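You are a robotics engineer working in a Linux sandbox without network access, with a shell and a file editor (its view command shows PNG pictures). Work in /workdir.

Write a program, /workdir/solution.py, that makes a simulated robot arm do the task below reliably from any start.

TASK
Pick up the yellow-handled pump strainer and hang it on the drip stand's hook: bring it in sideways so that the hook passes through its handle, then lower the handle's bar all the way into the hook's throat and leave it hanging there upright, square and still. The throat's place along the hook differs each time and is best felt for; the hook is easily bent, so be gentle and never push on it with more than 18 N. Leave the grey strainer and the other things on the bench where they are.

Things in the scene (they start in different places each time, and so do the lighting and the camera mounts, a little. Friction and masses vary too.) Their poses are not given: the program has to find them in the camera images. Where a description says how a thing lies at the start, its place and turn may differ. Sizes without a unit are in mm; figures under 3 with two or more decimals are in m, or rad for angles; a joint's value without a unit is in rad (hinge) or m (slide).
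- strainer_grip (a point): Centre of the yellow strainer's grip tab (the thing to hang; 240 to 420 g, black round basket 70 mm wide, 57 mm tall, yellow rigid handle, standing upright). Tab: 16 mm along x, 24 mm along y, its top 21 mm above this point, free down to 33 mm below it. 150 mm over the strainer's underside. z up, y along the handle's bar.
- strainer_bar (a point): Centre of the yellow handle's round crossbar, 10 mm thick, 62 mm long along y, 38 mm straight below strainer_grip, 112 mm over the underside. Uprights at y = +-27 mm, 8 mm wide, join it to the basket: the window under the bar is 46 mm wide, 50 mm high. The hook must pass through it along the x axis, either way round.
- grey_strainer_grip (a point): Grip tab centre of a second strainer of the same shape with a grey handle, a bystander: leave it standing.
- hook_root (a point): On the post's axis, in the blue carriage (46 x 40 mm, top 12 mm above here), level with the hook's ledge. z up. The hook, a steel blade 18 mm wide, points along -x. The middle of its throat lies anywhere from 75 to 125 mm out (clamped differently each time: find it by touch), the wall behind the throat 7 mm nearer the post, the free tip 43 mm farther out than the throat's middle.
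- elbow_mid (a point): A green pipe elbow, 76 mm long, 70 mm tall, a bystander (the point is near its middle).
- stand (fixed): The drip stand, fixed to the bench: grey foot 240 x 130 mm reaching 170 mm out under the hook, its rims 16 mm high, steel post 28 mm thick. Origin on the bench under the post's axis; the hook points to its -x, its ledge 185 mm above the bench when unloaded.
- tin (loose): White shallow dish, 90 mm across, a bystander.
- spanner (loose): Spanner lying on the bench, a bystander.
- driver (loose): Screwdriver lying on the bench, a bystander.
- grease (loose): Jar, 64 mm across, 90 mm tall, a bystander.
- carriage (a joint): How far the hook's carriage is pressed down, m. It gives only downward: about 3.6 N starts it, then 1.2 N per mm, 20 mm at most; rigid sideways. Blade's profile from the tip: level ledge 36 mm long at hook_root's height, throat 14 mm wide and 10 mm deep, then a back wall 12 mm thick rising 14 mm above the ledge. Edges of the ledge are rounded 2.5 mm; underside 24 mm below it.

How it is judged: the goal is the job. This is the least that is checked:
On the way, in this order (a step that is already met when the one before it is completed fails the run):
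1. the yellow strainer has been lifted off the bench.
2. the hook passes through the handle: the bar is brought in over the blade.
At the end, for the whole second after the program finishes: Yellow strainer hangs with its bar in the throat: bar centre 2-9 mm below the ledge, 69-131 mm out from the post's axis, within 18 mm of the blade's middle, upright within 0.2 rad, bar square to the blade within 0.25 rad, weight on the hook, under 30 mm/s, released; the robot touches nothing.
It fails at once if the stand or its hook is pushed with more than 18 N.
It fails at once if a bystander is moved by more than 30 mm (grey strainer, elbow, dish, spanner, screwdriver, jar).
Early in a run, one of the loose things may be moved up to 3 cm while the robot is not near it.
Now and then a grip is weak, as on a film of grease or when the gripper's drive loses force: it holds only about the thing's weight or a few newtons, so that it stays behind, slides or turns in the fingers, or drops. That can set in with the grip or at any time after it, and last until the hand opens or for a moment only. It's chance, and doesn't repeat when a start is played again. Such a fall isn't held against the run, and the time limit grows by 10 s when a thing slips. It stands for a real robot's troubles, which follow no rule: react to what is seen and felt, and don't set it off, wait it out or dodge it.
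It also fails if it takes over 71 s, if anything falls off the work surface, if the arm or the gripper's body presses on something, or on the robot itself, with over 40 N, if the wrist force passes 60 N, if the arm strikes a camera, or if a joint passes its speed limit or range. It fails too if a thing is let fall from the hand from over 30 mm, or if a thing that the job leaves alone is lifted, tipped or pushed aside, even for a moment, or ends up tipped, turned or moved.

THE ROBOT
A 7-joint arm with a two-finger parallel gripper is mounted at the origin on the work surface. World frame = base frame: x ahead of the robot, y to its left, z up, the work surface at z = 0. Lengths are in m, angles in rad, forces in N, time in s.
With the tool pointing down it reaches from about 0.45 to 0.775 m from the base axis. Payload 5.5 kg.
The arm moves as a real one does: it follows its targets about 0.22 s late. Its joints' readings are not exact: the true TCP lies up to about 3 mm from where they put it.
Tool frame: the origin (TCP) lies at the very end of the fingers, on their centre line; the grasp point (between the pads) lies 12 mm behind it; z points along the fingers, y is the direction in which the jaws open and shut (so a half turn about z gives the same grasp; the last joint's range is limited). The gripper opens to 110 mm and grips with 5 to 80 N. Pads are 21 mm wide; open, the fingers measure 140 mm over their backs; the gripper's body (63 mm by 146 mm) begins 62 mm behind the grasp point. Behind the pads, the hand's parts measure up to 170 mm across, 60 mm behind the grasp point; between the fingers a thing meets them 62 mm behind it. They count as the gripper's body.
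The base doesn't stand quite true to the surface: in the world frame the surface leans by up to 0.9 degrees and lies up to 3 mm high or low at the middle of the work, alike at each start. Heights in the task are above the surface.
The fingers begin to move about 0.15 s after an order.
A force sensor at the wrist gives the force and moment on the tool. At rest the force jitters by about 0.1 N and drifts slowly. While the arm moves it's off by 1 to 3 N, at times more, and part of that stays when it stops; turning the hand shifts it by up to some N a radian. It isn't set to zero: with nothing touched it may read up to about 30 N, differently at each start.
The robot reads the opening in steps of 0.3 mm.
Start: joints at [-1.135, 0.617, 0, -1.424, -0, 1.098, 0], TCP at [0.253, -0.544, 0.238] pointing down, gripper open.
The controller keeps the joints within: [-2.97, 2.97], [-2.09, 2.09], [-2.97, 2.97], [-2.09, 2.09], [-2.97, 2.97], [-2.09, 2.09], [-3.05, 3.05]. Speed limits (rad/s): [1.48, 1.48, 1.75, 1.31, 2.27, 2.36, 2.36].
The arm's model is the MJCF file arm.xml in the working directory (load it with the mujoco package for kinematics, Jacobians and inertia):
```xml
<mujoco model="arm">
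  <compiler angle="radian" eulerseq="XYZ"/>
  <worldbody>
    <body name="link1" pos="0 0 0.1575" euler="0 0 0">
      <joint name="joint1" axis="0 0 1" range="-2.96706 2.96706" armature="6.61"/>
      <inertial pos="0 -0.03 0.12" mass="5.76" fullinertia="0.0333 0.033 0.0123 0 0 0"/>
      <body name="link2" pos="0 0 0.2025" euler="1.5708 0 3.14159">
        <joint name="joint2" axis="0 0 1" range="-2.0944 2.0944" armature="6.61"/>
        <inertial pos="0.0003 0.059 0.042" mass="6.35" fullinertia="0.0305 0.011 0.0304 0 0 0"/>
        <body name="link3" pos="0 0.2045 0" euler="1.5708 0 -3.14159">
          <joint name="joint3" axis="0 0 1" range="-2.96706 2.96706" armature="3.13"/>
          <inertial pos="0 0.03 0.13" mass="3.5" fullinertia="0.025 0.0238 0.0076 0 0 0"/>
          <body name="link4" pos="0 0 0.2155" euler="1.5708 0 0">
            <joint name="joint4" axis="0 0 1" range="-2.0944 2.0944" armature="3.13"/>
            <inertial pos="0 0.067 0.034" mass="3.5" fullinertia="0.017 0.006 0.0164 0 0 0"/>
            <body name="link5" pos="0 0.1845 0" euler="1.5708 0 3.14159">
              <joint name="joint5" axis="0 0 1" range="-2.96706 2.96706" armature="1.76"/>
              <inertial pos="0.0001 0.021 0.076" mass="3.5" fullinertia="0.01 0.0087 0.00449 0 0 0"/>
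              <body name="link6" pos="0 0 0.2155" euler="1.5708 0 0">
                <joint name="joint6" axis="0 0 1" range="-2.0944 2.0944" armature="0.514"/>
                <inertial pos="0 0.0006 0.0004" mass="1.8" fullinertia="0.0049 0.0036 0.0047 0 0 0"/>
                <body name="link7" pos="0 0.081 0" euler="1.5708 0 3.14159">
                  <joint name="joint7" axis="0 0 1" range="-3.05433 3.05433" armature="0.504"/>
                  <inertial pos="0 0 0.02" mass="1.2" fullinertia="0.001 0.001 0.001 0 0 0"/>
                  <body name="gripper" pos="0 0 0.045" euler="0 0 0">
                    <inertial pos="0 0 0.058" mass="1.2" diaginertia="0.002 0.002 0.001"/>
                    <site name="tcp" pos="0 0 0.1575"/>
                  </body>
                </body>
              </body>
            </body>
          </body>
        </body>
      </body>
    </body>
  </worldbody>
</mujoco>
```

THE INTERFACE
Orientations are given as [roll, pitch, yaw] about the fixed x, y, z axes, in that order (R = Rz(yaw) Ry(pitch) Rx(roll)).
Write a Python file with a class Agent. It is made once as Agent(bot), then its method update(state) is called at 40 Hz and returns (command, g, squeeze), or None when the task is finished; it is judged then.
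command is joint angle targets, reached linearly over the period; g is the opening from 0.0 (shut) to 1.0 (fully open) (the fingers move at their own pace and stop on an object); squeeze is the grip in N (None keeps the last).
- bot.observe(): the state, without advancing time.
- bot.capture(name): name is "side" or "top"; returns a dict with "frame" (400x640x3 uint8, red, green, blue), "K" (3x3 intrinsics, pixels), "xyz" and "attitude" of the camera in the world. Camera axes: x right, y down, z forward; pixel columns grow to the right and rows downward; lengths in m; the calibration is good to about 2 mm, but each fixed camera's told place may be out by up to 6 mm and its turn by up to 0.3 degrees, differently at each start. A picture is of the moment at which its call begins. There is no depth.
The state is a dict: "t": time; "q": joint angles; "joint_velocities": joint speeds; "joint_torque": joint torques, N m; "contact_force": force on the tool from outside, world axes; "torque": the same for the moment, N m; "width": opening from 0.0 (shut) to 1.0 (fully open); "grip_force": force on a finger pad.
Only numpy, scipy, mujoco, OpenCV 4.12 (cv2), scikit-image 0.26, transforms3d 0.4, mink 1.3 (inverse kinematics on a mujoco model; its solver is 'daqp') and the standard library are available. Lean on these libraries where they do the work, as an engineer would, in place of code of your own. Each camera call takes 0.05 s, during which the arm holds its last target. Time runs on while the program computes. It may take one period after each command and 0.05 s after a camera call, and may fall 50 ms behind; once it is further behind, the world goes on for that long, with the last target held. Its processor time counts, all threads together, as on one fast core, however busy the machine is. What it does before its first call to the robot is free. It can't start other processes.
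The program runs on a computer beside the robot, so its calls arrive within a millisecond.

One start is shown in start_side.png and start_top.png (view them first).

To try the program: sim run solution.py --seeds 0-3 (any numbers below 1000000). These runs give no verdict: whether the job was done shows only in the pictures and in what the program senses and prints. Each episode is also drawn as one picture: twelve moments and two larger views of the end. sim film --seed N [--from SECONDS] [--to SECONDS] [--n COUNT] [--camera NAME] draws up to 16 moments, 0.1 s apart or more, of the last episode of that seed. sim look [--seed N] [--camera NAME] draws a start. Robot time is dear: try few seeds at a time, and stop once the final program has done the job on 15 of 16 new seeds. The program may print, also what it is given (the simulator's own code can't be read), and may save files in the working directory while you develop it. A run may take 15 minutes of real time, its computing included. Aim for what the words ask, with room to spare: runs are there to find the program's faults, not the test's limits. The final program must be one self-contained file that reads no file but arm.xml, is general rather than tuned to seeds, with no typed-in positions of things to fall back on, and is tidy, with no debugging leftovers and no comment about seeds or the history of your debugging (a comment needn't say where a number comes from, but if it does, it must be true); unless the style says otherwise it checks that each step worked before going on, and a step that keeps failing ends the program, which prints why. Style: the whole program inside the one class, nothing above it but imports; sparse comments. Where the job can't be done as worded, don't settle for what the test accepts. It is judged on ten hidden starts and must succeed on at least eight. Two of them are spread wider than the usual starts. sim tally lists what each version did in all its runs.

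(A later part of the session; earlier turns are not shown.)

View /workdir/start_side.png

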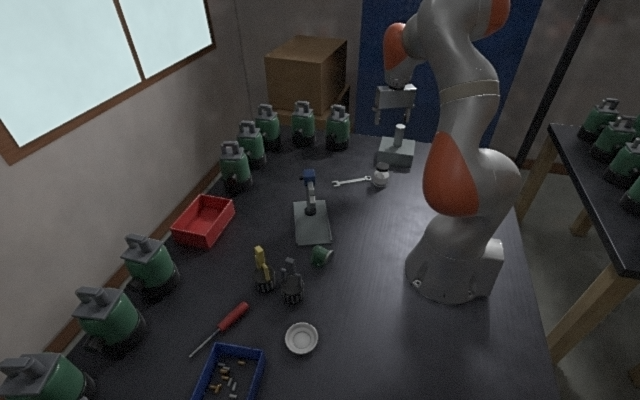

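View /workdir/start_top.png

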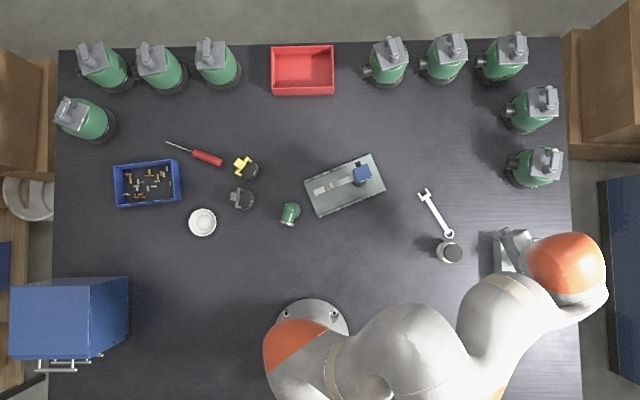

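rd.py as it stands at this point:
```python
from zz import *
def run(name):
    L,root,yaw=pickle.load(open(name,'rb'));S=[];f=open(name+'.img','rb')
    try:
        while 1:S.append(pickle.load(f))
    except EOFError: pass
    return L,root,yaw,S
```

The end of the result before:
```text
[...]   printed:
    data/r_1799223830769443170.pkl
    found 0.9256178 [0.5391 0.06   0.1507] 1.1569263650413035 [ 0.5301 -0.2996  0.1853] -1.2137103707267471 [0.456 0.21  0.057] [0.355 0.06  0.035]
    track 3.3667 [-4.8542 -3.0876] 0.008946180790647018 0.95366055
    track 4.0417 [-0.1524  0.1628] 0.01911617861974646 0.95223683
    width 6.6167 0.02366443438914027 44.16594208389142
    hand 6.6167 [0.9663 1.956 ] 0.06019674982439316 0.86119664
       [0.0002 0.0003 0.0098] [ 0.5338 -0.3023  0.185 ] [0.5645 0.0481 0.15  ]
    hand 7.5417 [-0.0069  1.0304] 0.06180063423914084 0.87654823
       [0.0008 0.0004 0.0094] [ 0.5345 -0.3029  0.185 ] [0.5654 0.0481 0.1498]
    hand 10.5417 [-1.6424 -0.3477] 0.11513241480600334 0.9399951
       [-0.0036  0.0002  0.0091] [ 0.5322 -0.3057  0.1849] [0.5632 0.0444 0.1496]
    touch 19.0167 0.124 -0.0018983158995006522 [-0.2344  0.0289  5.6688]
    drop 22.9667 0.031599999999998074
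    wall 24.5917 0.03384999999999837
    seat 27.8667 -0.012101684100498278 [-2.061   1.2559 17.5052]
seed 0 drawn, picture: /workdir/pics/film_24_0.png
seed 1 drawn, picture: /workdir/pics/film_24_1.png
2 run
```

```bash
cd /workdir; python -c "import matplotlib" ; cat > pl.py <<'E'
from rd import *
import re,sys
def plot(t,Y,lo,hi,name,w=1500,h=240):
    im=np.full((h,w,3),255,np.uint8);X=lambda t_:(t_-t[0])/(t[-1]-t[0])*w;Z=lambda y:h-(y-lo)/(hi-lo)*h
    for k in range(int(t[0])+1,int(t[-1])+1): cv2.line(im,(int(X(k)),0),(int(X(k)),h),(225,)*3);cv2.putText(im,str(k),(int(X(k)),h-3),0,.4,(0,0,0))
    for y in np.arange(lo,hi,(hi-lo)/5): cv2.line(im,(0,int(Z(y))),(w,int(Z(y))),(200,)*3);cv2.putText(im,'%g'%y,(0,int(Z(y))-2),0,.4,(0,0,0))
    for y,c in zip(Y.T,[(255,0,0),(0,160,0),(0,0,255),(0,0,0)]): cv2.polylines(im,[np.int32(np.c_[X(t),Z(y)])],False,c)
    cv2.putText(im,name,(50,15),0,.5,(0,0,0));return im
A=[]
names=re.findall(r'data/r_\d+.pkl',open('out.txt').read())
for k in map(int,sys.argv[2:]):
    L,root,yaw,S=run(names[k]);R=euler2mat(0,0,yaw);L=L[L[:,0]>float(sys.argv[1])]
    P=(L[:,1:4]-root)@R*1e3;F=L[:,7:10]@R;F-=F[0]
    A+=[plot(L[:,0],np.c_[-P[:,0]-130,P[:,1],P[:,2]-32,L[:,14]-45],-40,35,'out-130,lat,z,grip'),plot(L[:,0],F,-10,15,'F along lat z')]
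sheet(A,1,'t.png')
E
python pl.py 6 0 1
```

View /workdir/t.png

View /workdir/pics/film_24_0.png

```text
Traceback (most recent call last):
  File "<string>", line 1, in <module>
    import matplotlib
ModuleNotFoundError: No module named 'matplotlib'
```

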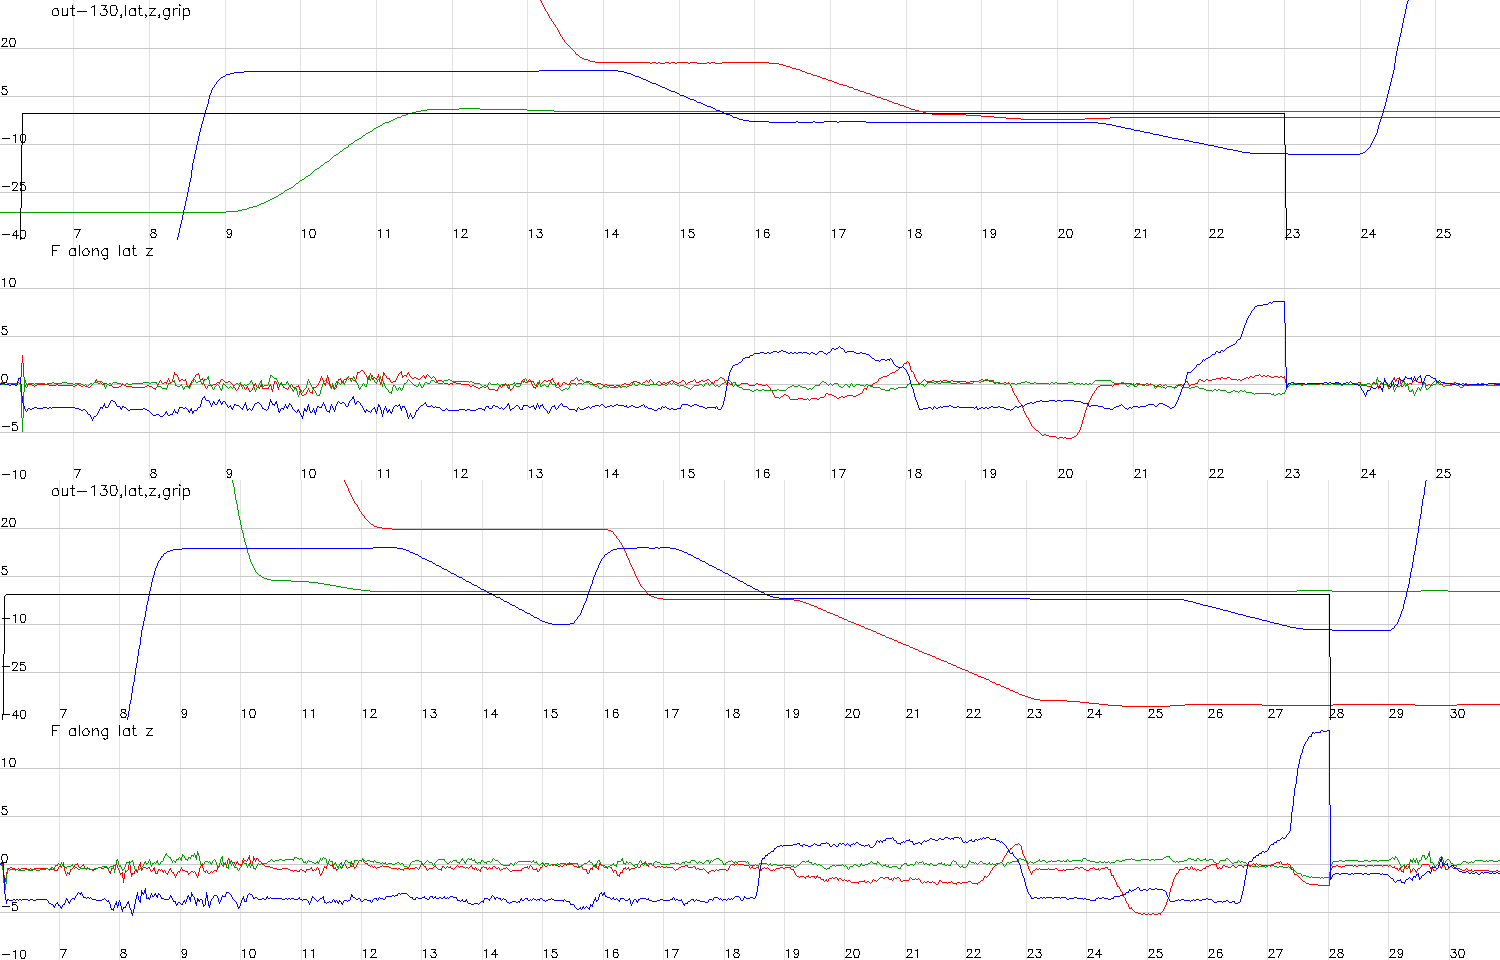

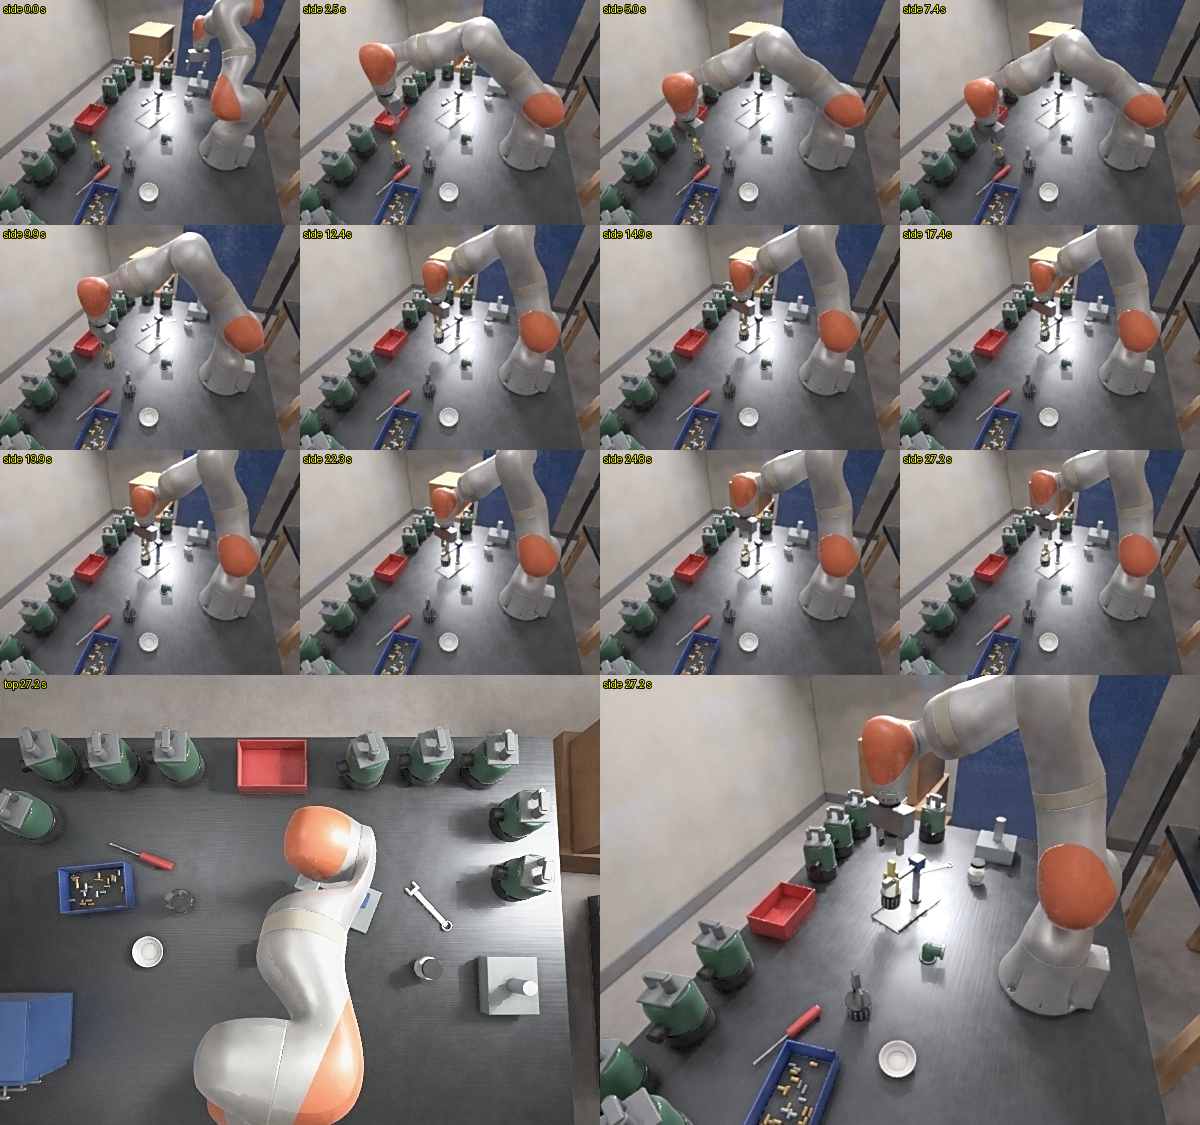

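```bash
cd /workdir; cat > fz.py <<'E'
from rd import *
import re,sys
np.set_printoptions(precision=2,suppress=True,linewidth=220)
names=re.findall(r'data/r_\d+.pkl',open('out.txt').read())
L,root,yaw,S=run(names[int(sys.argv[1])]);R=euler2mat(0,0,yaw)
L=L[(L[:,0]>float(sys.argv[2]))&(L[:,0]<float(sys.argv[3]))][::int(sys.argv[4])]
P=(L[:,1:4]-root)@R*1e3;G=(L[:,4:7]-root)@R*1e3;F=L[:,7:10]@R;M=L[:,10:13]@R
print(np.c_[L[:,0],P,G[:,[0,2]],F-F[0],(M-M[0])*10,L[:,13]*110,L[:,14]])
E
python fz.py 1 18.4 19.3 2; python fz.py 1 22.2 28.3 3; python fz.py 0 15.4 16.2 2;python fz.py 0 21.3 23.2 3
python - <<'E'
from rd import *
import re
A=[]
for n in re.findall(r'data/r_\d+.pkl',open('out.txt').read()):
  L,root,yaw,S=run(n)
  for t,nm,c in [S[k] for k in (-7,-5,-3,-1)]:
    p=L[np.argmin(abs(L[:,0]-min(t,L[-1,0]-3))),1:4];u=proj(c,p-[0,0,.03])[0].round()
    im=crop(255*(c['frame']/255)**.7,u,32,7);A.append(im)
sheet(A,4,'t.png')
E
```

View /workdir/t.png

```text
[[  18.42 -127.62    0.16   33.89 -127.57   31.6     0.      0.      0.      0.      0.      0.     23.66   44.16]
 [  18.47 -127.62    0.16   33.39 -127.57   31.1     0.04   -0.08    0.07    0.03   -0.02   -0.04   23.66   44.16]
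 [  18.52 -127.62    0.16   32.89 -127.57   30.6    -0.22    0.01    0.05   -0.01   -0.06   -0.01   23.66   44.16]
 [  18.57 -127.62    0.17   32.4  -127.57   30.1    -0.08   -0.2     1.58   -0.26    0.03   -0.01   23.66   44.15]
 [  18.62 -127.6     0.2    31.96 -127.57   29.85   -0.41    0.11    3.77   -0.66    0.34   -0.08   23.66   44.14]
 [  18.67 -127.58    0.22   31.5  -127.57   29.85   -0.15    0.13    4.19   -0.83    0.57   -0.1    23.66   44.14]
 [  18.72 -127.58    0.23   31.03 -127.57   29.85   -0.11   -0.03    4.45   -0.99    0.64   -0.1    23.66   44.14]
 [  18.77 -127.57    0.23   30.65 -127.57   29.85   -0.45    0.09    4.74   -0.95    0.55   -0.06   23.66   44.14]
 [  18.82 -127.57    0.23   30.39 -127.57   29.85   -0.27   -0.06    4.91   -1.03    0.67   -0.12   23.66   44.14]
 [  18.87 -127.57    0.24   30.22 -127.57   29.85   -0.22   -0.01    5.31   -1.06    0.69   -0.11   23.66   44.13]
 [  18.92 -127.56    0.24   30.11 -127.57   29.85   -0.17   -0.14    5.42   -1.09    0.64   -0.12   23.66   44.13]
 [  18.97 -127.56    0.24   30.04 -127.57   29.85   -0.15   -0.1     5.43   -1.1     0.72   -0.18   23.66   44.13]
 [  19.02 -127.56    0.24   30.   -127.37   29.85   -0.13   -0.12    5.47   -1.14    0.69   -0.14   23.66   44.13]
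 [  19.07 -127.56    0.25   29.97 -126.97   29.85   -0.11   -0.15    5.54   -1.16    0.78   -0.1    23.66   44.13]
 [  19.12 -127.55    0.25   29.96 -126.57   29.85   -0.31   -0.23    5.5    -1.27    0.94   -0.15   23.66   44.13]
 [  19.17 -127.48    0.24   29.95 -126.17   29.85   -0.55   -0.34    5.64   -1.26    1.81   -0.21   23.66   44.13]
 [  19.22 -127.34    0.23   29.93 -125.77   29.85   -1.     -0.15    5.66   -1.23    2.81   -0.16   23.66   44.13]
 [  19.27 -127.09    0.24   29.93 -125.37   29.85   -1.01    0.05    5.55   -0.9     2.86   -0.23   23.66   44.14]]
[[  22.22 -103.74    0.26 ...    0.     23.66   44.14]
 [  22.29 -103.13    0.26 ...    0.     23.66   44.14]
 [  22.37 -102.5     0.27 ...    0.05   23.66   44.14]
 ...
 [  28.14  -94.71    0.23 ...    0.11   56.34    0.  ]
 [  28.22  -94.72    0.23 ...    0.08   63.95    0.  ]
 [  28.29  -94.72    0.22 ...    0.13   65.64    0.  ]]
[[  15.43 -145.32    0.05   33.31 -145.33   31.02    0.      0.      0.      0.      0.      0.     23.66   44.47]
 [  15.47 -145.31    0.05   32.81 -145.33   30.52    0.18   -0.36   -0.12   -0.14   -0.04   -0.08   23.66   44.47]
 [  15.53 -145.31    0.05   32.31 -145.33   30.02    0.28   -0.32   -0.2    -0.04   -0.01   -0.01   23.66   44.47]
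 [  15.57 -145.31    0.05   31.81 -145.33   29.52    0.41   -0.04    0.05    0.06   -0.01   -0.05   23.66   44.47]
 [  15.62 -145.32    0.06   31.33 -145.33   29.02   -0.25    0.25    1.99   -0.27    0.01   -0.02   23.66   44.46]
 [  15.68 -145.32    0.09   30.88 -145.33   28.77   -0.24    0.16    3.78   -0.78   -0.05    0.01   23.66   44.45]
 [  15.72 -145.33    0.11   30.42 -145.33   28.77   -0.39    0.05    4.39   -0.98   -0.14   -0.     23.66   44.45]
 [  15.78 -145.33    0.12   29.96 -145.33   28.77   -0.35   -0.34    4.44   -1.15   -0.2     0.02   23.66   44.45]
 [  15.82 -145.33    0.12   29.58 -145.33   28.77   -0.13   -0.51    4.78   -1.3    -0.42   -0.02   23.66   44.45]
 [  15.88 -145.33    0.13   29.31 -145.33   28.77   -0.11   -0.62    5.21   -1.37   -0.35    0.09   23.66   44.44]
 [  15.93 -145.33    0.13   29.14 -145.33   28.77   -0.3    -0.71    5.13   -1.49   -0.22   -0.02   23.66   44.44]
 [  15.97 -145.33    0.14   29.03 -145.33   28.77   -0.37   -0.83    5.43   -1.4    -0.27   -0.01   23.66   44.44]
 [  16.02 -145.33    0.14   28.96 -145.33   28.77   -0.17   -0.66    5.62   -1.51   -0.34    0.05   23.66   44.44]
 [  16.07 -145.33    0.14   28.92 -145.13   28.77   -0.24   -0.76    5.66   -1.57   -0.3    -0.     23.66   44.44]
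 [  16.12 -145.33    0.14   28.9  -144.73   28.77   -0.29   -0.73    5.57   -1.58   -0.32   -0.05   23.66   44.44]
 [  16.18 -145.32    0.14   28.88 -144.33   28.77   -0.37   -0.81    5.66   -1.62   -0.12    0.     23.66   44.44]]
[[  21.32 -128.16    0.04   24.87 -128.18   23.77    0.      0.      0.      0.      0.      0.     23.66   44.47]
 [  21.4  -128.16    0.04   24.5  -128.18   23.39   -0.2     0.09    0.15    0.08   -0.02   -0.03   23.66   44.47]
 [  21.48 -128.17    0.04   24.12 -128.18   23.02   -0.11   -0.     -0.03    0.1     0.04    0.02   23.66   44.47]
 [  21.55 -128.16    0.04   23.75 -128.18   22.64   -0.23   -0.16   -0.07    0.05    0.05    0.02   23.66   44.47]
 [  21.62 -128.16    0.06   23.4  -128.18   22.27    0.1     0.16    1.29   -0.14   -0.3    -0.     23.66   44.46]
 [  21.7  -128.16    0.09   23.07 -128.18   21.89    0.4    -0.12    2.92   -0.64   -0.75    0.04   23.66   44.46]
 [  21.77 -128.15    0.11   22.73 -128.18   21.52    0.07   -0.11    3.6    -0.87   -0.82    0.07   23.66   44.45]
 [  21.85 -128.15    0.12   22.37 -128.18   21.14    0.2     0.07    4.29   -0.87   -0.89    0.12   23.66   44.45]
 [  21.93 -128.15    0.12   22.   -128.18   20.77    0.34   -0.16    4.81   -1.     -1.07    0.11   23.66   44.45]
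 [  22.   -128.15    0.13   21.64 -128.18   20.39    0.49   -0.44    5.04   -1.14   -1.13    0.02   23.66   44.45]
 [  22.07 -128.15    0.14   21.27 -128.18   20.02    0.63   -0.33    5.37   -1.23   -1.21    0.01   23.66   44.45]
 [  22.15 -128.15    0.14   20.91 -128.18   19.64    0.61   -0.4     5.52   -1.23   -1.27    0.03   23.66   44.45]
 [  22.23 -128.15    0.15   20.54 -128.18   19.27    0.64   -0.39    5.87   -1.42   -1.39    0.01   23.66   44.45]
 [  22.3  -128.15    0.16   20.18 -128.18   18.89    0.56   -0.45    6.31   -1.44   -1.51    0.09   23.66   44.45]
 [  22.38 -128.15    0.16   19.82 -128.18   18.77    0.46   -0.52    6.79   -1.56   -1.39    0.03   23.66   44.45]
 [  22.45 -128.15    0.17   19.46 -128.18   18.77    0.61   -0.47    7.61   -1.65   -1.58    0.09   23.66   44.44]
 [  22.52 -128.15    0.2    19.23 -128.18   18.77    0.73   -0.57    9.26   -2.02   -1.77    0.06   23.66   44.44]
 [  22.6  -128.15    0.22   19.12 -128.18   18.77    0.87   -0.77   10.12   -2.29   -1.92    0.15   23.66   44.44]
 [  22.68 -128.15    0.23   19.06 -128.18   18.77    1.09   -0.68   10.46   -2.56   -2.04    0.14   23.66   44.44]
 [  22.75 -128.15    0.23   19.03 -128.18   18.77    0.9    -0.69   10.59   -2.6    -1.91    0.12   23.66   44.44]
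 [  22.82 -128.15    0.24   19.02 -128.18   18.77    0.75   -0.8    10.7    -2.67   -1.92    0.1    23.66   44.44]
 [  22.9  -128.15    0.24   19.01 -128.18   18.77    0.92   -0.76   10.85   -2.6    -2.05    0.14   23.66   44.44]
 [  22.98 -128.15    0.24   19.01 -128.18   18.77    0.81   -0.75   10.9    -2.64   -1.97    0.1    23.66   44.44]
 [  23.05 -128.17    0.17   18.87 -128.18   18.77    0.18   -0.      2.34    0.11   -0.09   -0.01   32.68    0.  ]
 [  23.12 -128.18    0.12   18.78 -128.18   18.77    0.16    0.24    2.45    0.11   -0.16   -0.06   56.34    0.  ]]
```

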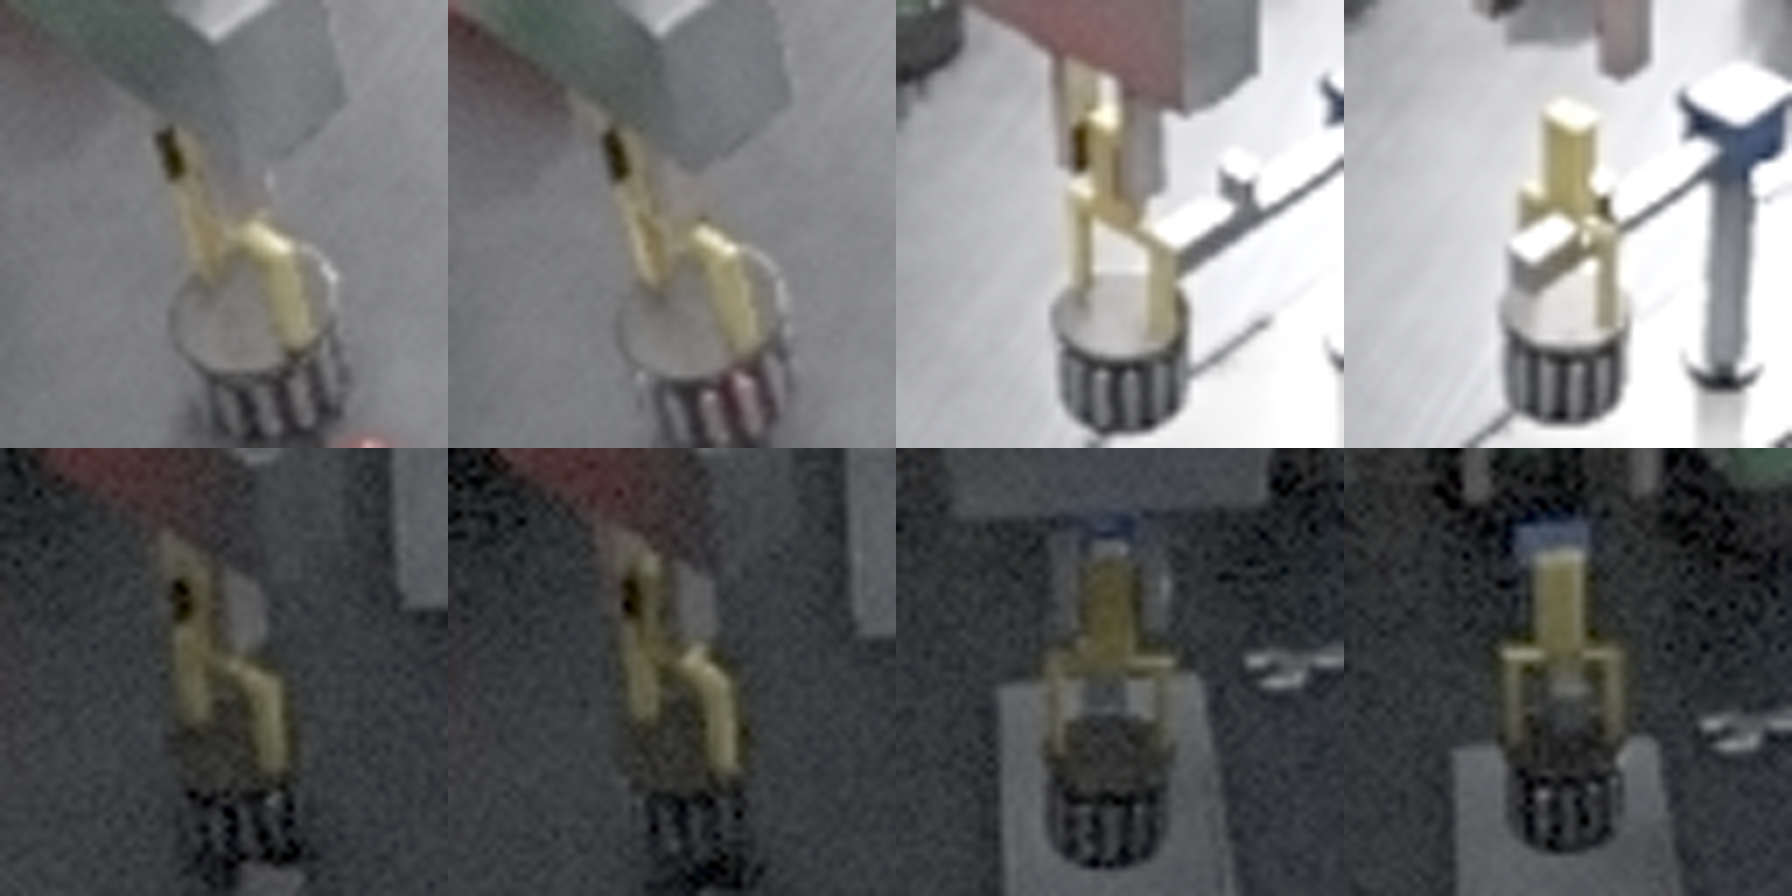

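```bash
cd /workdir; sed -i 's/linewidth=220/linewidth=220,threshold=99999/' fz.py; python fz.py 1 22.0 28.2 3;  python fz.py 0 17.0 20.6 4
```

```text
[[  22.02 -105.33    0.26   29.94 -103.37   29.85    0.      0.      0.      0.      0.      0.     23.66   44.14]
 [  22.09 -104.73    0.26   29.94 -102.77   29.85    0.      0.42    0.25    0.06   -0.06   -0.09   23.66   44.14]
 [  22.17 -104.14    0.26   29.94 -102.17   29.85   -0.11    0.42    0.22    0.01    0.16   -0.16   23.66   44.14]
 [  22.24 -103.54    0.26   29.94 -101.57   29.85    0.12    0.5     0.34    0.04    0.12   -0.16   23.66   44.14]
 [  22.32 -102.92    0.27   29.94 -100.97   29.85    0.66    0.33    0.37    0.11   -0.74   -0.16   23.66   44.14]
 [  22.39 -102.29    0.27   29.95 -100.37   29.85    0.82    0.46    0.37    0.14   -1.86   -0.12   23.66   44.14]
 [  22.47 -101.64    0.27   29.96  -99.77   29.85    1.6     0.28    0.25    0.23   -3.35   -0.01   23.66   44.14]
 [  22.54 -101.      0.28   29.96  -99.17   29.85    1.97    0.35    0.11    0.22   -4.59   -0.     23.66   44.14]
 [  22.62 -100.36    0.28   29.97  -98.57   29.85    2.48    0.27   -0.19    0.23   -5.98    0.03   23.66   44.14]
 [  22.69  -99.72    0.28   29.97  -97.97   29.85    3.25    0.42   -0.64    0.35   -7.1     0.07   23.66   44.14]
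 [  22.77  -99.08    0.27   29.96  -97.37   29.85    3.66    0.49   -1.13    0.31   -8.24    0.07   23.66   44.15]
 [  22.84  -98.46    0.26   29.96  -96.77   29.85    3.95    0.57   -1.7     0.33   -9.04    0.08   23.66   44.15]
 [  22.92  -97.85    0.25   29.94  -96.17   29.85    3.74    0.72   -2.98    0.44   -8.67    0.07   23.66   44.15]
 [  22.99  -97.35    0.21   29.87  -95.97   29.85    2.51    0.59   -4.41    0.77   -5.73    0.04   23.66   44.16]
 [  23.07  -96.88    0.18   29.8   -95.97   29.85    1.17    0.51   -5.59    0.83   -3.34    0.02   23.66   44.16]
 [  23.14  -96.5     0.16   29.76  -95.97   29.85    1.32    0.45   -5.78    0.95   -3.18   -0.01   23.66   44.16]
 [  23.22  -96.26    0.16   29.75  -95.97   29.85    1.49    0.73   -5.87    0.88   -3.15   -0.     23.66   44.16]
 [  23.29  -96.14    0.16   29.75  -95.97   29.85    1.41    0.65   -5.72    0.9    -3.23   -0.06   23.66   44.16]
 [  23.37  -96.08    0.16   29.75  -95.97   29.85    1.47    0.52   -5.76    0.91   -3.15   -0.06   23.66   44.16]
 [  23.44  -96.05    0.16   29.75  -95.97   29.85    1.44    0.57   -5.89    0.93   -3.17   -0.     23.66   44.16]
 [  23.52  -96.04    0.17   29.75  -95.82   29.85    1.42    0.65   -5.81    0.94   -3.1    -0.04   23.66   44.16]
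 [  23.59  -96.02    0.17   29.75  -95.67   29.85    1.3     0.59   -5.76    0.89   -3.12   -0.     23.66   44.16]
 [  23.67  -95.96    0.16   29.75  -95.52   29.85    1.38    0.56   -5.83    0.86   -3.09   -0.07   23.66   44.16]
 [  23.74  -95.86    0.16   29.75  -95.37   29.85    1.42    0.55   -5.89    0.96   -3.1    -0.05   23.66   44.16]
 [  23.82  -95.73    0.17   29.75  -95.22   29.85    1.55    0.6    -5.77    0.92   -3.09   -0.05   23.66   44.16]
 [  23.89  -95.59    0.17   29.75  -95.07   29.85    1.55    0.68   -5.84    1.01   -3.11   -0.1    23.66   44.16]
 [  23.97  -95.45    0.17   29.75  -94.92   29.85    1.37    0.86   -5.89    0.88   -3.22   -0.17   23.66   44.16]
 [  24.04  -95.3     0.17   29.75  -94.77   29.85    1.41    0.7    -6.02    0.88   -3.17   -0.03   23.66   44.16]
 [  24.12  -95.15    0.17   29.75  -94.62   29.85    1.57    0.57   -6.11    0.84   -3.09   -0.02   23.66   44.16]
 [  24.19  -95.      0.16   29.75  -94.47   29.85    1.48    0.47   -5.82    0.91   -3.17   -0.03   23.66   44.16]
 [  24.27  -94.85    0.16   29.75  -94.32   29.85    1.49    0.43   -5.79    0.86   -3.13   -0.04   23.66   44.16]
 [  24.34  -94.71    0.17   29.75  -94.17   29.85    1.61    0.44   -5.87    0.95   -3.12   -0.05   23.66   44.16]
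 [  24.42  -94.56    0.16   29.75  -94.02   29.85    0.73    0.48   -5.85    1.01   -2.01    0.03   23.66   44.17]
 [  24.49  -94.47    0.16   29.74  -93.87   29.85   -0.01    0.65   -5.72    1.04   -0.18    0.06   23.66   44.17]
 [  24.57  -94.38    0.17   29.73  -93.72   29.85   -0.82    0.49   -5.53    1.14    1.62    0.1    23.66   44.17]
 [  24.64  -94.3     0.17   29.72  -93.72   29.85   -1.67    0.71   -5.45    1.3     3.5     0.11   23.66   44.17]
 [  24.72  -94.23    0.17   29.71  -93.72   29.85   -2.65    0.77   -4.98    1.48    5.22    0.15   23.66   44.17]
 [  24.79  -94.18    0.17   29.71  -93.72   29.85   -2.97    0.73   -4.92    1.31    6.19    0.21   23.66   44.17]
 [  24.87  -94.16    0.17   29.7   -93.72   29.85   -3.18    0.68   -4.78    1.39    6.69    0.17   23.66   44.17]
 [  24.94  -94.15    0.17   29.7   -93.72   29.85   -3.23    0.73   -4.95    1.37    6.86    0.25   23.66   44.17]
 [  25.02  -94.14    0.17   29.7   -93.72   29.85   -3.24    0.72   -4.93    1.34    7.01    0.22   23.66   44.17]
 [  25.09  -94.14    0.17   29.7   -93.74   29.85   -3.21    0.8    -4.9     1.35    7.09    0.16   23.66   44.17]
 [  25.17  -94.14    0.17   29.7   -94.01   29.85   -3.32    0.71   -4.92    1.39    7.11    0.18   23.66   44.17]
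 [  25.24  -94.16    0.18   29.7   -94.43   29.85   -3.1     0.78   -4.97    1.35    6.67    0.29   23.66   44.17]
 [  25.32  -94.25    0.22   29.7   -94.7    29.85   -2.28    1.08   -5.29    1.92    4.93    0.19   23.66   44.17]
 [  25.39  -94.39    0.2    29.71  -94.72   29.6    -0.74    0.85   -6.2     1.94    1.42    0.2    23.66   44.17]
 [  25.47  -94.54    0.17   29.71  -94.72   29.23    0.71    0.46   -6.11    0.95   -1.53    0.02   23.66   44.16]
 [  25.54  -94.62    0.17   29.63  -94.72   28.85    1.44    0.52   -6.11    0.95   -3.04   -0.02   23.66   44.16]
 [  25.62  -94.68    0.17   29.42  -94.72   28.48    1.46    0.63   -6.06    0.94   -3.22   -0.05   23.66   44.16]
 [  25.69  -94.73    0.17   29.12  -94.72   28.1     1.43    0.85   -6.14    0.9    -3.19   -0.13   23.66   44.16]
 [  25.77  -94.75    0.17   28.78  -94.72   27.73    1.4     0.76   -6.01    0.9    -3.13   -0.11   23.66   44.16]
 [  25.84  -94.77    0.17   28.43  -94.72   27.35    1.41    0.86   -6.02    0.95   -3.14   -0.13   23.66   44.16]
 [  25.92  -94.77    0.17   28.06  -94.72   26.98    1.36    0.66   -6.04    0.9    -3.16   -0.05   23.66   44.16]
 [  25.99  -94.77    0.16   27.69  -94.72   26.6     1.66    0.64   -5.9     0.94   -3.2    -0.1    23.66   44.16]
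 [  26.07  -94.78    0.17   27.32  -94.72   26.23    1.91    0.78   -6.01    0.93   -3.23   -0.1    23.66   44.16]
 [  26.14  -94.78    0.16   26.94  -94.72   25.85    1.89    0.31   -6.3     0.92   -3.26   -0.04   23.66   44.16]
 [  26.22  -94.78    0.16   26.57  -94.72   25.48    1.51    0.61   -6.19    0.9    -3.22   -0.01   23.66   44.16]
 [  26.29  -94.78    0.17   26.19  -94.72   25.1     1.71    0.59   -6.19    0.91   -3.15   -0.08   23.66   44.16]
 [  26.37  -94.78    0.17   25.82  -94.72   24.73    1.56    0.59   -6.29    0.96   -3.24   -0.07   23.66   44.16]
 [  26.44  -94.78    0.16   25.44  -94.72   24.35    1.74    0.48   -6.22    0.91   -3.24   -0.06   23.66   44.16]
 [  26.52  -94.78    0.17   25.07  -94.72   23.98    1.82    0.59   -6.27    0.92   -3.22   -0.01   23.66   44.16]
 [  26.59  -94.77    0.17   24.71  -94.72   23.6     1.62    0.4    -4.96    0.79   -3.35   -0.05   23.66   44.16]
 [  26.67  -94.73    0.2    24.39  -94.72   23.23    1.9     0.24   -2.4     0.23   -3.26   -0.1    23.66   44.15]
 [  26.74  -94.71    0.21   24.06  -94.72   22.85    1.93    0.04   -1.88    0.01   -3.14   -0.01   23.66   44.14]
 [  26.82  -94.7     0.22   23.71  -94.72   22.48    1.99   -0.01   -1.43   -0.05   -3.24   -0.04   23.66   44.14]
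 [  26.89  -94.69    0.23   23.35  -94.72   22.1     1.76    0.03   -1.15   -0.14   -3.33   -0.03   23.66   44.14]
 [  26.97  -94.68    0.23   22.98  -94.72   21.73    1.86   -0.06   -1.03   -0.17   -3.38   -0.08   23.66   44.14]
 [  27.04  -94.67    0.24   22.62  -94.72   21.35    1.75    0.08   -0.39   -0.27   -3.45   -0.03   23.66   44.14]
 [  27.12  -94.66    0.24   22.26  -94.72   20.98    2.05    0.01   -0.02   -0.31   -3.41   -0.07   23.66   44.14]
 [  27.19  -94.65    0.25   21.9   -94.72   20.6     1.99   -0.01    0.15   -0.43   -3.54   -0.06   23.66   44.14]
 [  27.27  -94.65    0.25   21.54  -94.72   20.23    1.94   -0.06    0.41   -0.51   -3.45   -0.03   23.66   44.14]
 [  27.34  -94.64    0.26   21.17  -94.72   19.85    1.9     0.02    0.89   -0.55   -3.45   -0.03   23.66   44.13]
 [  27.42  -94.62    0.28   20.85  -94.72   19.85    1.28   -0.16    4.14   -0.89   -2.64    0.15   23.66   44.13]
 [  27.49  -94.61    0.33   20.6   -94.72   19.85    0.72   -0.7     7.4    -1.82   -1.41    0.2    23.66   44.12]
 [  27.57  -94.6     0.35   20.45  -94.72   19.85    0.21   -0.99    9.44   -2.39   -0.56    0.2    23.66   44.11]
 [  27.64  -94.6     0.37   20.38  -94.72   19.85   -0.02   -0.97   10.44   -2.67   -0.08    0.26   23.66   44.11]
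 [  27.72  -94.59    0.38   20.34  -94.72   19.85   -0.12   -1.07   11.     -2.95    0.16    0.2    23.66   44.11]
 [  27.79  -94.59    0.38   20.32  -94.72   19.85   -0.19   -1.1    11.43   -2.92    0.29    0.22   23.66   44.11]
 [  27.87  -94.59    0.38   20.32  -94.72   19.85   -0.26   -1.18   11.43   -2.99    0.28    0.16   23.66   44.11]
 [  27.94  -94.59    0.39   20.31  -94.72   19.85   -0.32   -1.09   11.56   -3.05    0.34    0.22   23.66   44.11]
 [  28.02  -94.59    0.38   20.31  -94.72   19.85   -0.27   -1.19   11.62   -3.15    0.36    0.22   23.66   44.11]
 [  28.09  -94.69    0.26   19.95  -94.72   19.85    1.66    0.57   -3.34    1.     -3.23   -0.03   40.57    0.  ]
 [  28.17  -94.72    0.23   19.87  -94.72   19.85    1.66    0.57   -3.32    1.02   -3.27   -0.04   60.29    0.  ]]
[[  17.02 -139.55    0.18   28.88 -137.53   28.77    0.      0.      0.      0.      0.      0.     23.66   44.45]
 [  17.12 -138.75    0.19   28.88 -136.73   28.77   -0.2    -0.07    0.23   -0.01   -0.06    0.06   23.66   44.45]
 [  17.23 -137.95    0.18   28.88 -135.93   28.77   -0.02    0.02   -0.27   -0.11    0.01   -0.     23.66   44.45]
 [  17.32 -137.15    0.19   28.88 -135.13   28.77   -0.11   -0.14   -0.41   -0.06    0.07    0.01   23.66   44.45]
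 [  17.43 -136.35    0.18   28.88 -134.33   28.77    0.3    -0.04   -0.44   -0.05   -0.48    0.02   23.66   44.45]
 [  17.52 -135.51    0.18   28.87 -133.53   28.77    0.99   -0.13   -0.82   -0.1    -2.04    0.05   23.66   44.45]
 [  17.62 -134.67    0.18   28.86 -132.73   28.77    1.42   -0.25   -1.21   -0.12   -3.31    0.12   23.66   44.45]
 [  17.73 -133.82    0.17   28.85 -131.93   28.77    2.     -0.53   -1.17   -0.03   -4.75    0.21   23.66   44.45]
 [  17.82 -132.97    0.16   28.84 -131.13   28.77    2.43   -0.3    -1.19   -0.06   -6.14    0.28   23.66   44.45]
 [  17.93 -132.13    0.14   28.82 -130.33   28.77    2.9    -0.19   -1.9     0.09   -7.57    0.37   23.66   44.45]
 [  18.02 -131.28    0.12   28.79 -129.53   28.77    3.52    0.11   -2.47    0.28   -8.54    0.43   23.66   44.45]
 [  18.12 -130.53    0.08   28.74 -129.13   28.77    1.77    0.13   -5.12    0.61   -4.78    0.23   23.66   44.46]
 [  18.23 -129.85    0.05   28.69 -129.13   28.77    1.58    0.05   -6.23    0.65   -3.16    0.12   23.66   44.47]
 [  18.32 -129.41    0.05   28.68 -129.13   28.77    1.48    0.29   -6.07    0.89   -3.16    0.03   23.66   44.47]
 [  18.43 -129.23    0.04   28.68 -129.13   28.77    1.49    0.17   -6.06    0.77   -3.17    0.07   23.66   44.47]
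 [  18.52 -129.16    0.04   28.68 -129.13   28.77    1.51    0.27   -5.95    0.87   -3.2     0.15   23.66   44.47]
 [  18.62 -129.13    0.04   28.68 -129.03   28.77    1.44    0.22   -6.14    0.86   -3.15    0.14   23.66   44.47]
 [  18.73 -129.11    0.04   28.68 -128.83   28.77    1.4     0.17   -6.05    0.83   -3.11    0.2    23.66   44.47]
 [  18.82 -129.02    0.04   28.68 -128.63   28.77    1.35    0.18   -6.08    0.81   -3.08    0.11   23.66   44.47]
 [  18.93 -128.87    0.04   28.68 -128.43   28.77    1.47    0.43   -6.03    0.87   -3.17    0.09   23.66   44.47]
 [  19.02 -128.68    0.04   28.68 -128.23   28.77    1.53    0.45   -6.2     0.87   -3.2     0.13   23.66   44.47]
 [  19.12 -128.49    0.04   28.68 -128.03   28.77    1.51    0.45   -5.98    0.96   -3.09    0.11   23.66   44.47]
 [  19.23 -128.29    0.04   28.68 -127.83   28.77    1.22    0.32   -6.01    0.82   -3.11    0.14   23.66   44.47]
 [  19.32 -128.09    0.04   28.68 -127.63   28.77    1.28    0.22   -6.29    0.8    -3.08    0.18   23.66   44.47]
 [  19.43 -127.92    0.05   28.69 -127.43   28.77    0.26    0.2    -6.19    0.81   -0.8     0.17   23.66   44.47]
 [  19.52 -127.81    0.06   28.7  -127.23   28.77   -1.      0.32   -5.91    0.86    2.09    0.25   23.66   44.47]
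 [  19.62 -127.71    0.07   28.71 -127.18   28.77   -2.63    0.29   -5.69    0.88    5.05    0.24   23.66   44.47]
 [  19.73 -127.62    0.08   28.72 -127.18   28.77   -3.64    0.19   -5.43    0.92    7.42    0.27   23.66   44.47]
 [  19.82 -127.58    0.08   28.73 -127.18   28.77   -4.11    0.17   -5.47    0.88    8.52    0.23   23.66   44.47]
 [  19.93 -127.56    0.08   28.73 -127.18   28.77   -4.32    0.26   -5.37    0.75    8.9     0.24   23.66   44.47]
 [  20.02 -127.55    0.08   28.73 -127.18   28.77   -4.44    0.17   -5.34    0.88    9.13    0.31   23.66   44.47]
 [  20.12 -127.55    0.08   28.74 -127.35   28.77   -4.46    0.17   -5.38    0.83    9.11    0.28   23.66   44.48]
 [  20.23 -127.58    0.08   28.73 -127.89   28.77   -4.31    0.13   -5.47    0.75    8.77    0.28   23.66   44.47]
 [  20.32 -127.73    0.06   28.73 -128.18   28.77   -3.12    0.17   -5.57    0.61    6.2     0.27   23.66   44.47]
 [  20.43 -127.92    0.04   28.7  -128.18   28.27   -0.55    0.18   -6.01    0.49    0.78    0.15   23.66   44.47]
 [  20.52 -128.05    0.06   28.58 -128.18   27.77    0.79    0.51   -5.87    1.     -2.09    0.15   23.66   44.47]]
```

```bash
cd /workdir; cat > exp.txt <<'E'
    def pos(s):
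        p=s.tool_pose(s.state['q'])[0]-s.root
        return np.array([-p@s.inward,p[2]])*1e3
    def press(s,zero,lim,v):
        rec=[]
        while np.linalg.norm(s.force(2)-zero)<lim and len(rec)<400:
            yield from s.step(-v*s.UP); rec.append([*s.pos(),(s.force(1)-zero)@s.inward,(s.force(1)-zero)[2]])
        rec=np.array(rec)
        print(' out %.2f'%rec[-1,0],'z at Fz',[(f,round(float(rec[np.argmax(rec[:,3]>f),1]),2)) for f in (1,3,4,5,6,7,8,9) if f<rec[:,3].max()],'Fx',rec[-1,2].round(1))
    def hang(s):
        yield from s.move([s.over_hook(.146, .005, s.yaw)], speed=0.04)
        yield from s.wait(.4); zero=s.force(8); z0=s.goal[2]
        yield from s.press(zero,9.5,.0025)
        yield from s.move([s.goal+.006*s.UP],speed=.02)
        yield from s.move([[*s.goal[:2],z0]],speed=.02)
        yield from s.move([s.goal+.013*s.inward],speed=.02)
        while (s.force(2)-zero)@s.inward>-1.5: yield from s.step(.002*s.inward)
        print('wall',s.pos())
        w=s.goal.copy()-.0007*s.inward
        for back in (-.0003,.0004,.0012,.0022):
            yield from s.move([w-back*s.inward],speed=.01)
            yield from s.move([s.goal-.006*s.UP],speed=.02)
            yield from s.wait(.2)
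            yield from s.press(zero,6.5,.004)
            yield from s.move([[*s.goal[:2],z0]],speed=.02)
        yield from s.move([w-.0003*s.inward],speed=.01)
        yield from s.move([s.goal-.006*s.UP],speed=.02)
        yield from s.press(zero,3,.003)
        yield from s.wait(.5); print(s.pos(),s.force(8)-zero); s.picture('side',4)
        for k in s.ease(1.0):
            s.opening=.2+.4*k; yield
        yield from s.wait(1.5); s.picture('side',4)
        for k in s.ease(1.0):
            s.opening=.6*(1-k); yield
        yield from s.wait(.5); print('regrip',s.pos(),s.force(8)-zero)
        yield from s.move([s.goal+.004*s.UP],speed=.01); yield from s.wait(.3); print(s.force(8)-zero)
        yield from s.press(zero,5,.003)
        s.opening=.6; yield from s.wait(.5)
E
cat dev.py exp.txt > w.py; sim run w.py --seeds 0 | tee out.txt
```

```text
seed 0: stopped at 24.41 s: the program stopped with an error, or used up its computing time (24.41 s, 0.16 s of it while the program computed)
  peaks (forces smoothed over 0.04 s; joint_speed as a share of its limit): {'wrist_N': 11.7, 'joint_speed': 0.69}
  printed:
    Traceback (most recent call last):
      File "/workdir/w.py", line 474, in update
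        r=super().update(st)
      File "/workdir/w.py", line 61, in update
        next(self.job)
        ~~~~^^^^^^^^^^
      File "/workdir/w.py", line 73, in run
        yield from self.hang()
      File "/workdir/w.py", line 504, in hang
        yield from s.press(zero,6.5,.004)
      File "/workdir/w.py", line 489, in press
        print(' out %.2f'%rec[-1,0],'z at Fz',[(f,round(float(rec[np.argmax(rec[:,3]>f),1]),2)) for f in (1,3,4,5,6,7,8,9) if f<rec[:,3].max()],'Fx',rec[-1,2].round(1))
                          ~~~^^^^^^
    IndexError: too many indices for array: array is 1-dimensional, but 2 were indexed
    data/r_1799223958545129098.pkl
    found 0.95848775 [0.6332 0.298  0.1492] 1.2247064888080883 [ 0.453  -0.2216  0.185 ] -1.9684805884773162 [0.452 0.274 0.057] [0.33  0.025 0.035]
    track 3.6833 [ 2.7369 -3.7154] 0.013929947729143466 0.9380562
    track 4.3583 [-0.2041 -0.5761] -0.003037536726098411 0.9576544
    width 6.9333 0.02366443438914027 44.474977254867554
    hand 6.9333 [0.5924 1.0535] 0.03764214841285174 0.8956806
       [-0.0002 -0.0002  0.0104] [ 0.4549 -0.2228  0.1849] [0.6359 0.2832 0.1487]
    hand 7.8583 [-0.079   0.4312] 0.045052296659231494 0.9103388
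       [-0.0005 -0.0002  0.0102] [ 0.4551 -0.2229  0.1849] [0.6362 0.2832 0.1486]
    hand 12.1083 [-1.36   -0.4818] 0.008927281310055157 0.92129916
       [-0.0007 -0.0001  0.0099] [ 0.4544 -0.2227  0.1849] [0.6353 0.2837 0.1484]
     out 145.36 z at Fz [(1, 31.55), (3, 31.17), (4, 30.59), (5, 29.62), (6, 28.29), (7, 27.56), (8, 27.39), (9, 27.29)] Fx 0.3
    wall [124.817  38.013]
seed 0 drawn, picture: /workdir/pics/film_25_0.png
1 run
```

```bash
cd /workdir; python - <<'E'
s=open('exp.txt').read()
s=s.replace("""        yield from s.press(zero,9.5,.0025)
        yield from s.move([s.goal+.006*s.UP],speed=.02)
        yield from s.move([[*s.goal[:2],z0]],speed=.02)
        yield from s.move([s.goal+.013*s.inward],speed=.02)
""","""        yield from s.press(zero,3,.005)
        z0=s.goal[2]+.0027
        yield from s.move([[*s.goal[:2],z0]],speed=.02)
        yield from s.move([s.goal+.015*s.inward],speed=.02); yield from s.wait(.3)
""").replace("s.goal-.006*s.UP","s.goal-.005*s.UP").replace("(-.0003,.0004,.0012,.0022)","(-.0003,.0003,.0010,.0020)")
open('exp.txt','w').write(s)
E
cat dev.py exp.txt > w.py; sim run w.py --seeds 0 | tee out.txt | tail -16
```

```text
       [-0.0004 -0.0002  0.0103] [ 0.4551 -0.2229  0.1849] [0.6361 0.2833 0.1486]
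    hand 12.1 [-1.2878 -0.522 ] 0.005435401334548118 0.9215042
       [-0.0006 -0.0001  0.01  ] [ 0.4544 -0.2226  0.1849] [0.6352 0.2838 0.1484]
     out 145.35 z at Fz [(1, 31.61), (3, 31.16)] Fx 0.2
    wall [127.8931  32.6221]
     out 127.98 z at Fz [(1, 23.6), (3, 23.15), (4, 22.88), (5, 21.72), (6, 20.85)] Fx -2.4
     out 128.37 z at Fz [(1, 23.57), (3, 23.13), (4, 22.77), (5, 21.9), (6, 20.64)] Fx 0.8
     out 129.01 z at Fz [(1, 23.58), (3, 23.23), (4, 22.77), (5, 21.8), (6, 20.93)] Fx 1.5
     out 129.70 z at Fz [(1, 27.75), (3, 23.31)] Fx 5.7
     out 128.38 z at Fz [(1, 23.61), (3, 23.28)] Fx 0.2
    [128.3811  22.637 ] [-0.3265 -0.0123  4.4157]
    regrip [128.3968  22.6108] [ 0.2474 -0.1172  3.4675]
    [0.2021 0.3238 0.0325]
     out 128.40 z at Fz [(1, 22.96), (3, 22.57), (4, 22.31), (5, 21.73)] Fx -0.3
seed 0 drawn, picture: /workdir/pics/film_26_0.png
1 run
```

```bash
cd /workdir; cat > lev.py <<'E'
from rd import *
import glob
np.set_printoptions(precision=4,suppress=True,linewidth=220)
for n in sorted(glob.glob('data/r_*.pkl'))[-4:]:
    L,root,yaw,S=run(n);R=euler2mat(0,0,yaw)
    P=(L[:,1:4]-root)@R*1e3;F=L[:,7:10]@R;M=L[:,10:13]@R
    ok=(L[:,14]>40)&(-P[:,0]<160)&(abs(P[:,1])<5)
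    i=np.argmax(ok);F=F-F[i+20:i+40].mean(0);M=M-M[i+20:i+40].mean(0)
    led=ok&(P[:,2]>28.3)&(F[:,2]>3)&(P[:,0]<P[ok,0].max()-9);thr=ok&(P[:,2]<24)&(F[:,2]>3)&(F[:,2]<8)
    if not led.any(): continue
    A=np.c_[F[led,0],F[led,2]];print(n,'ledge fit',np.linalg.lstsq(A,M[led,1],rcond=None)[0],led.sum())
    for h in (.2255,):
        for nm,m in (('ledge',led),('throat',thr)):
            if m.any():
                x=(M[m,1]+h*F[m,0])/F[m,2]*1e3;print('  ',nm,'outward lever mm %.1f +- %.1f'%(x.mean(),x.std()),m.sum())
E
python lev.py
```

```text
data/r_1799223830768902565.pkl ledge fit [-0.2533 -0.0061] 70
   ledge outward lever mm -1.9 +- 7.8 70
   throat outward lever mm -3.6 +- 7.8 30
data/r_1799223830769443170.pkl ledge fit [-0.1412  0.0207] 147
   ledge outward lever mm 4.2 +- 9.1 147
   throat outward lever mm 11.2 +- 5.9 25
data/r_1799223958545129098.pkl ledge fit [-0.0321 -0.0061] 53
   ledge outward lever mm -0.9 +- 9.8 53
data/r_1799223998395336891.pkl ledge fit [-0.0201 -0.0088] 13
   ledge outward lever mm 10.2 +- 8.4 13
   throat outward lever mm -5.5 +- 8.6 229
```

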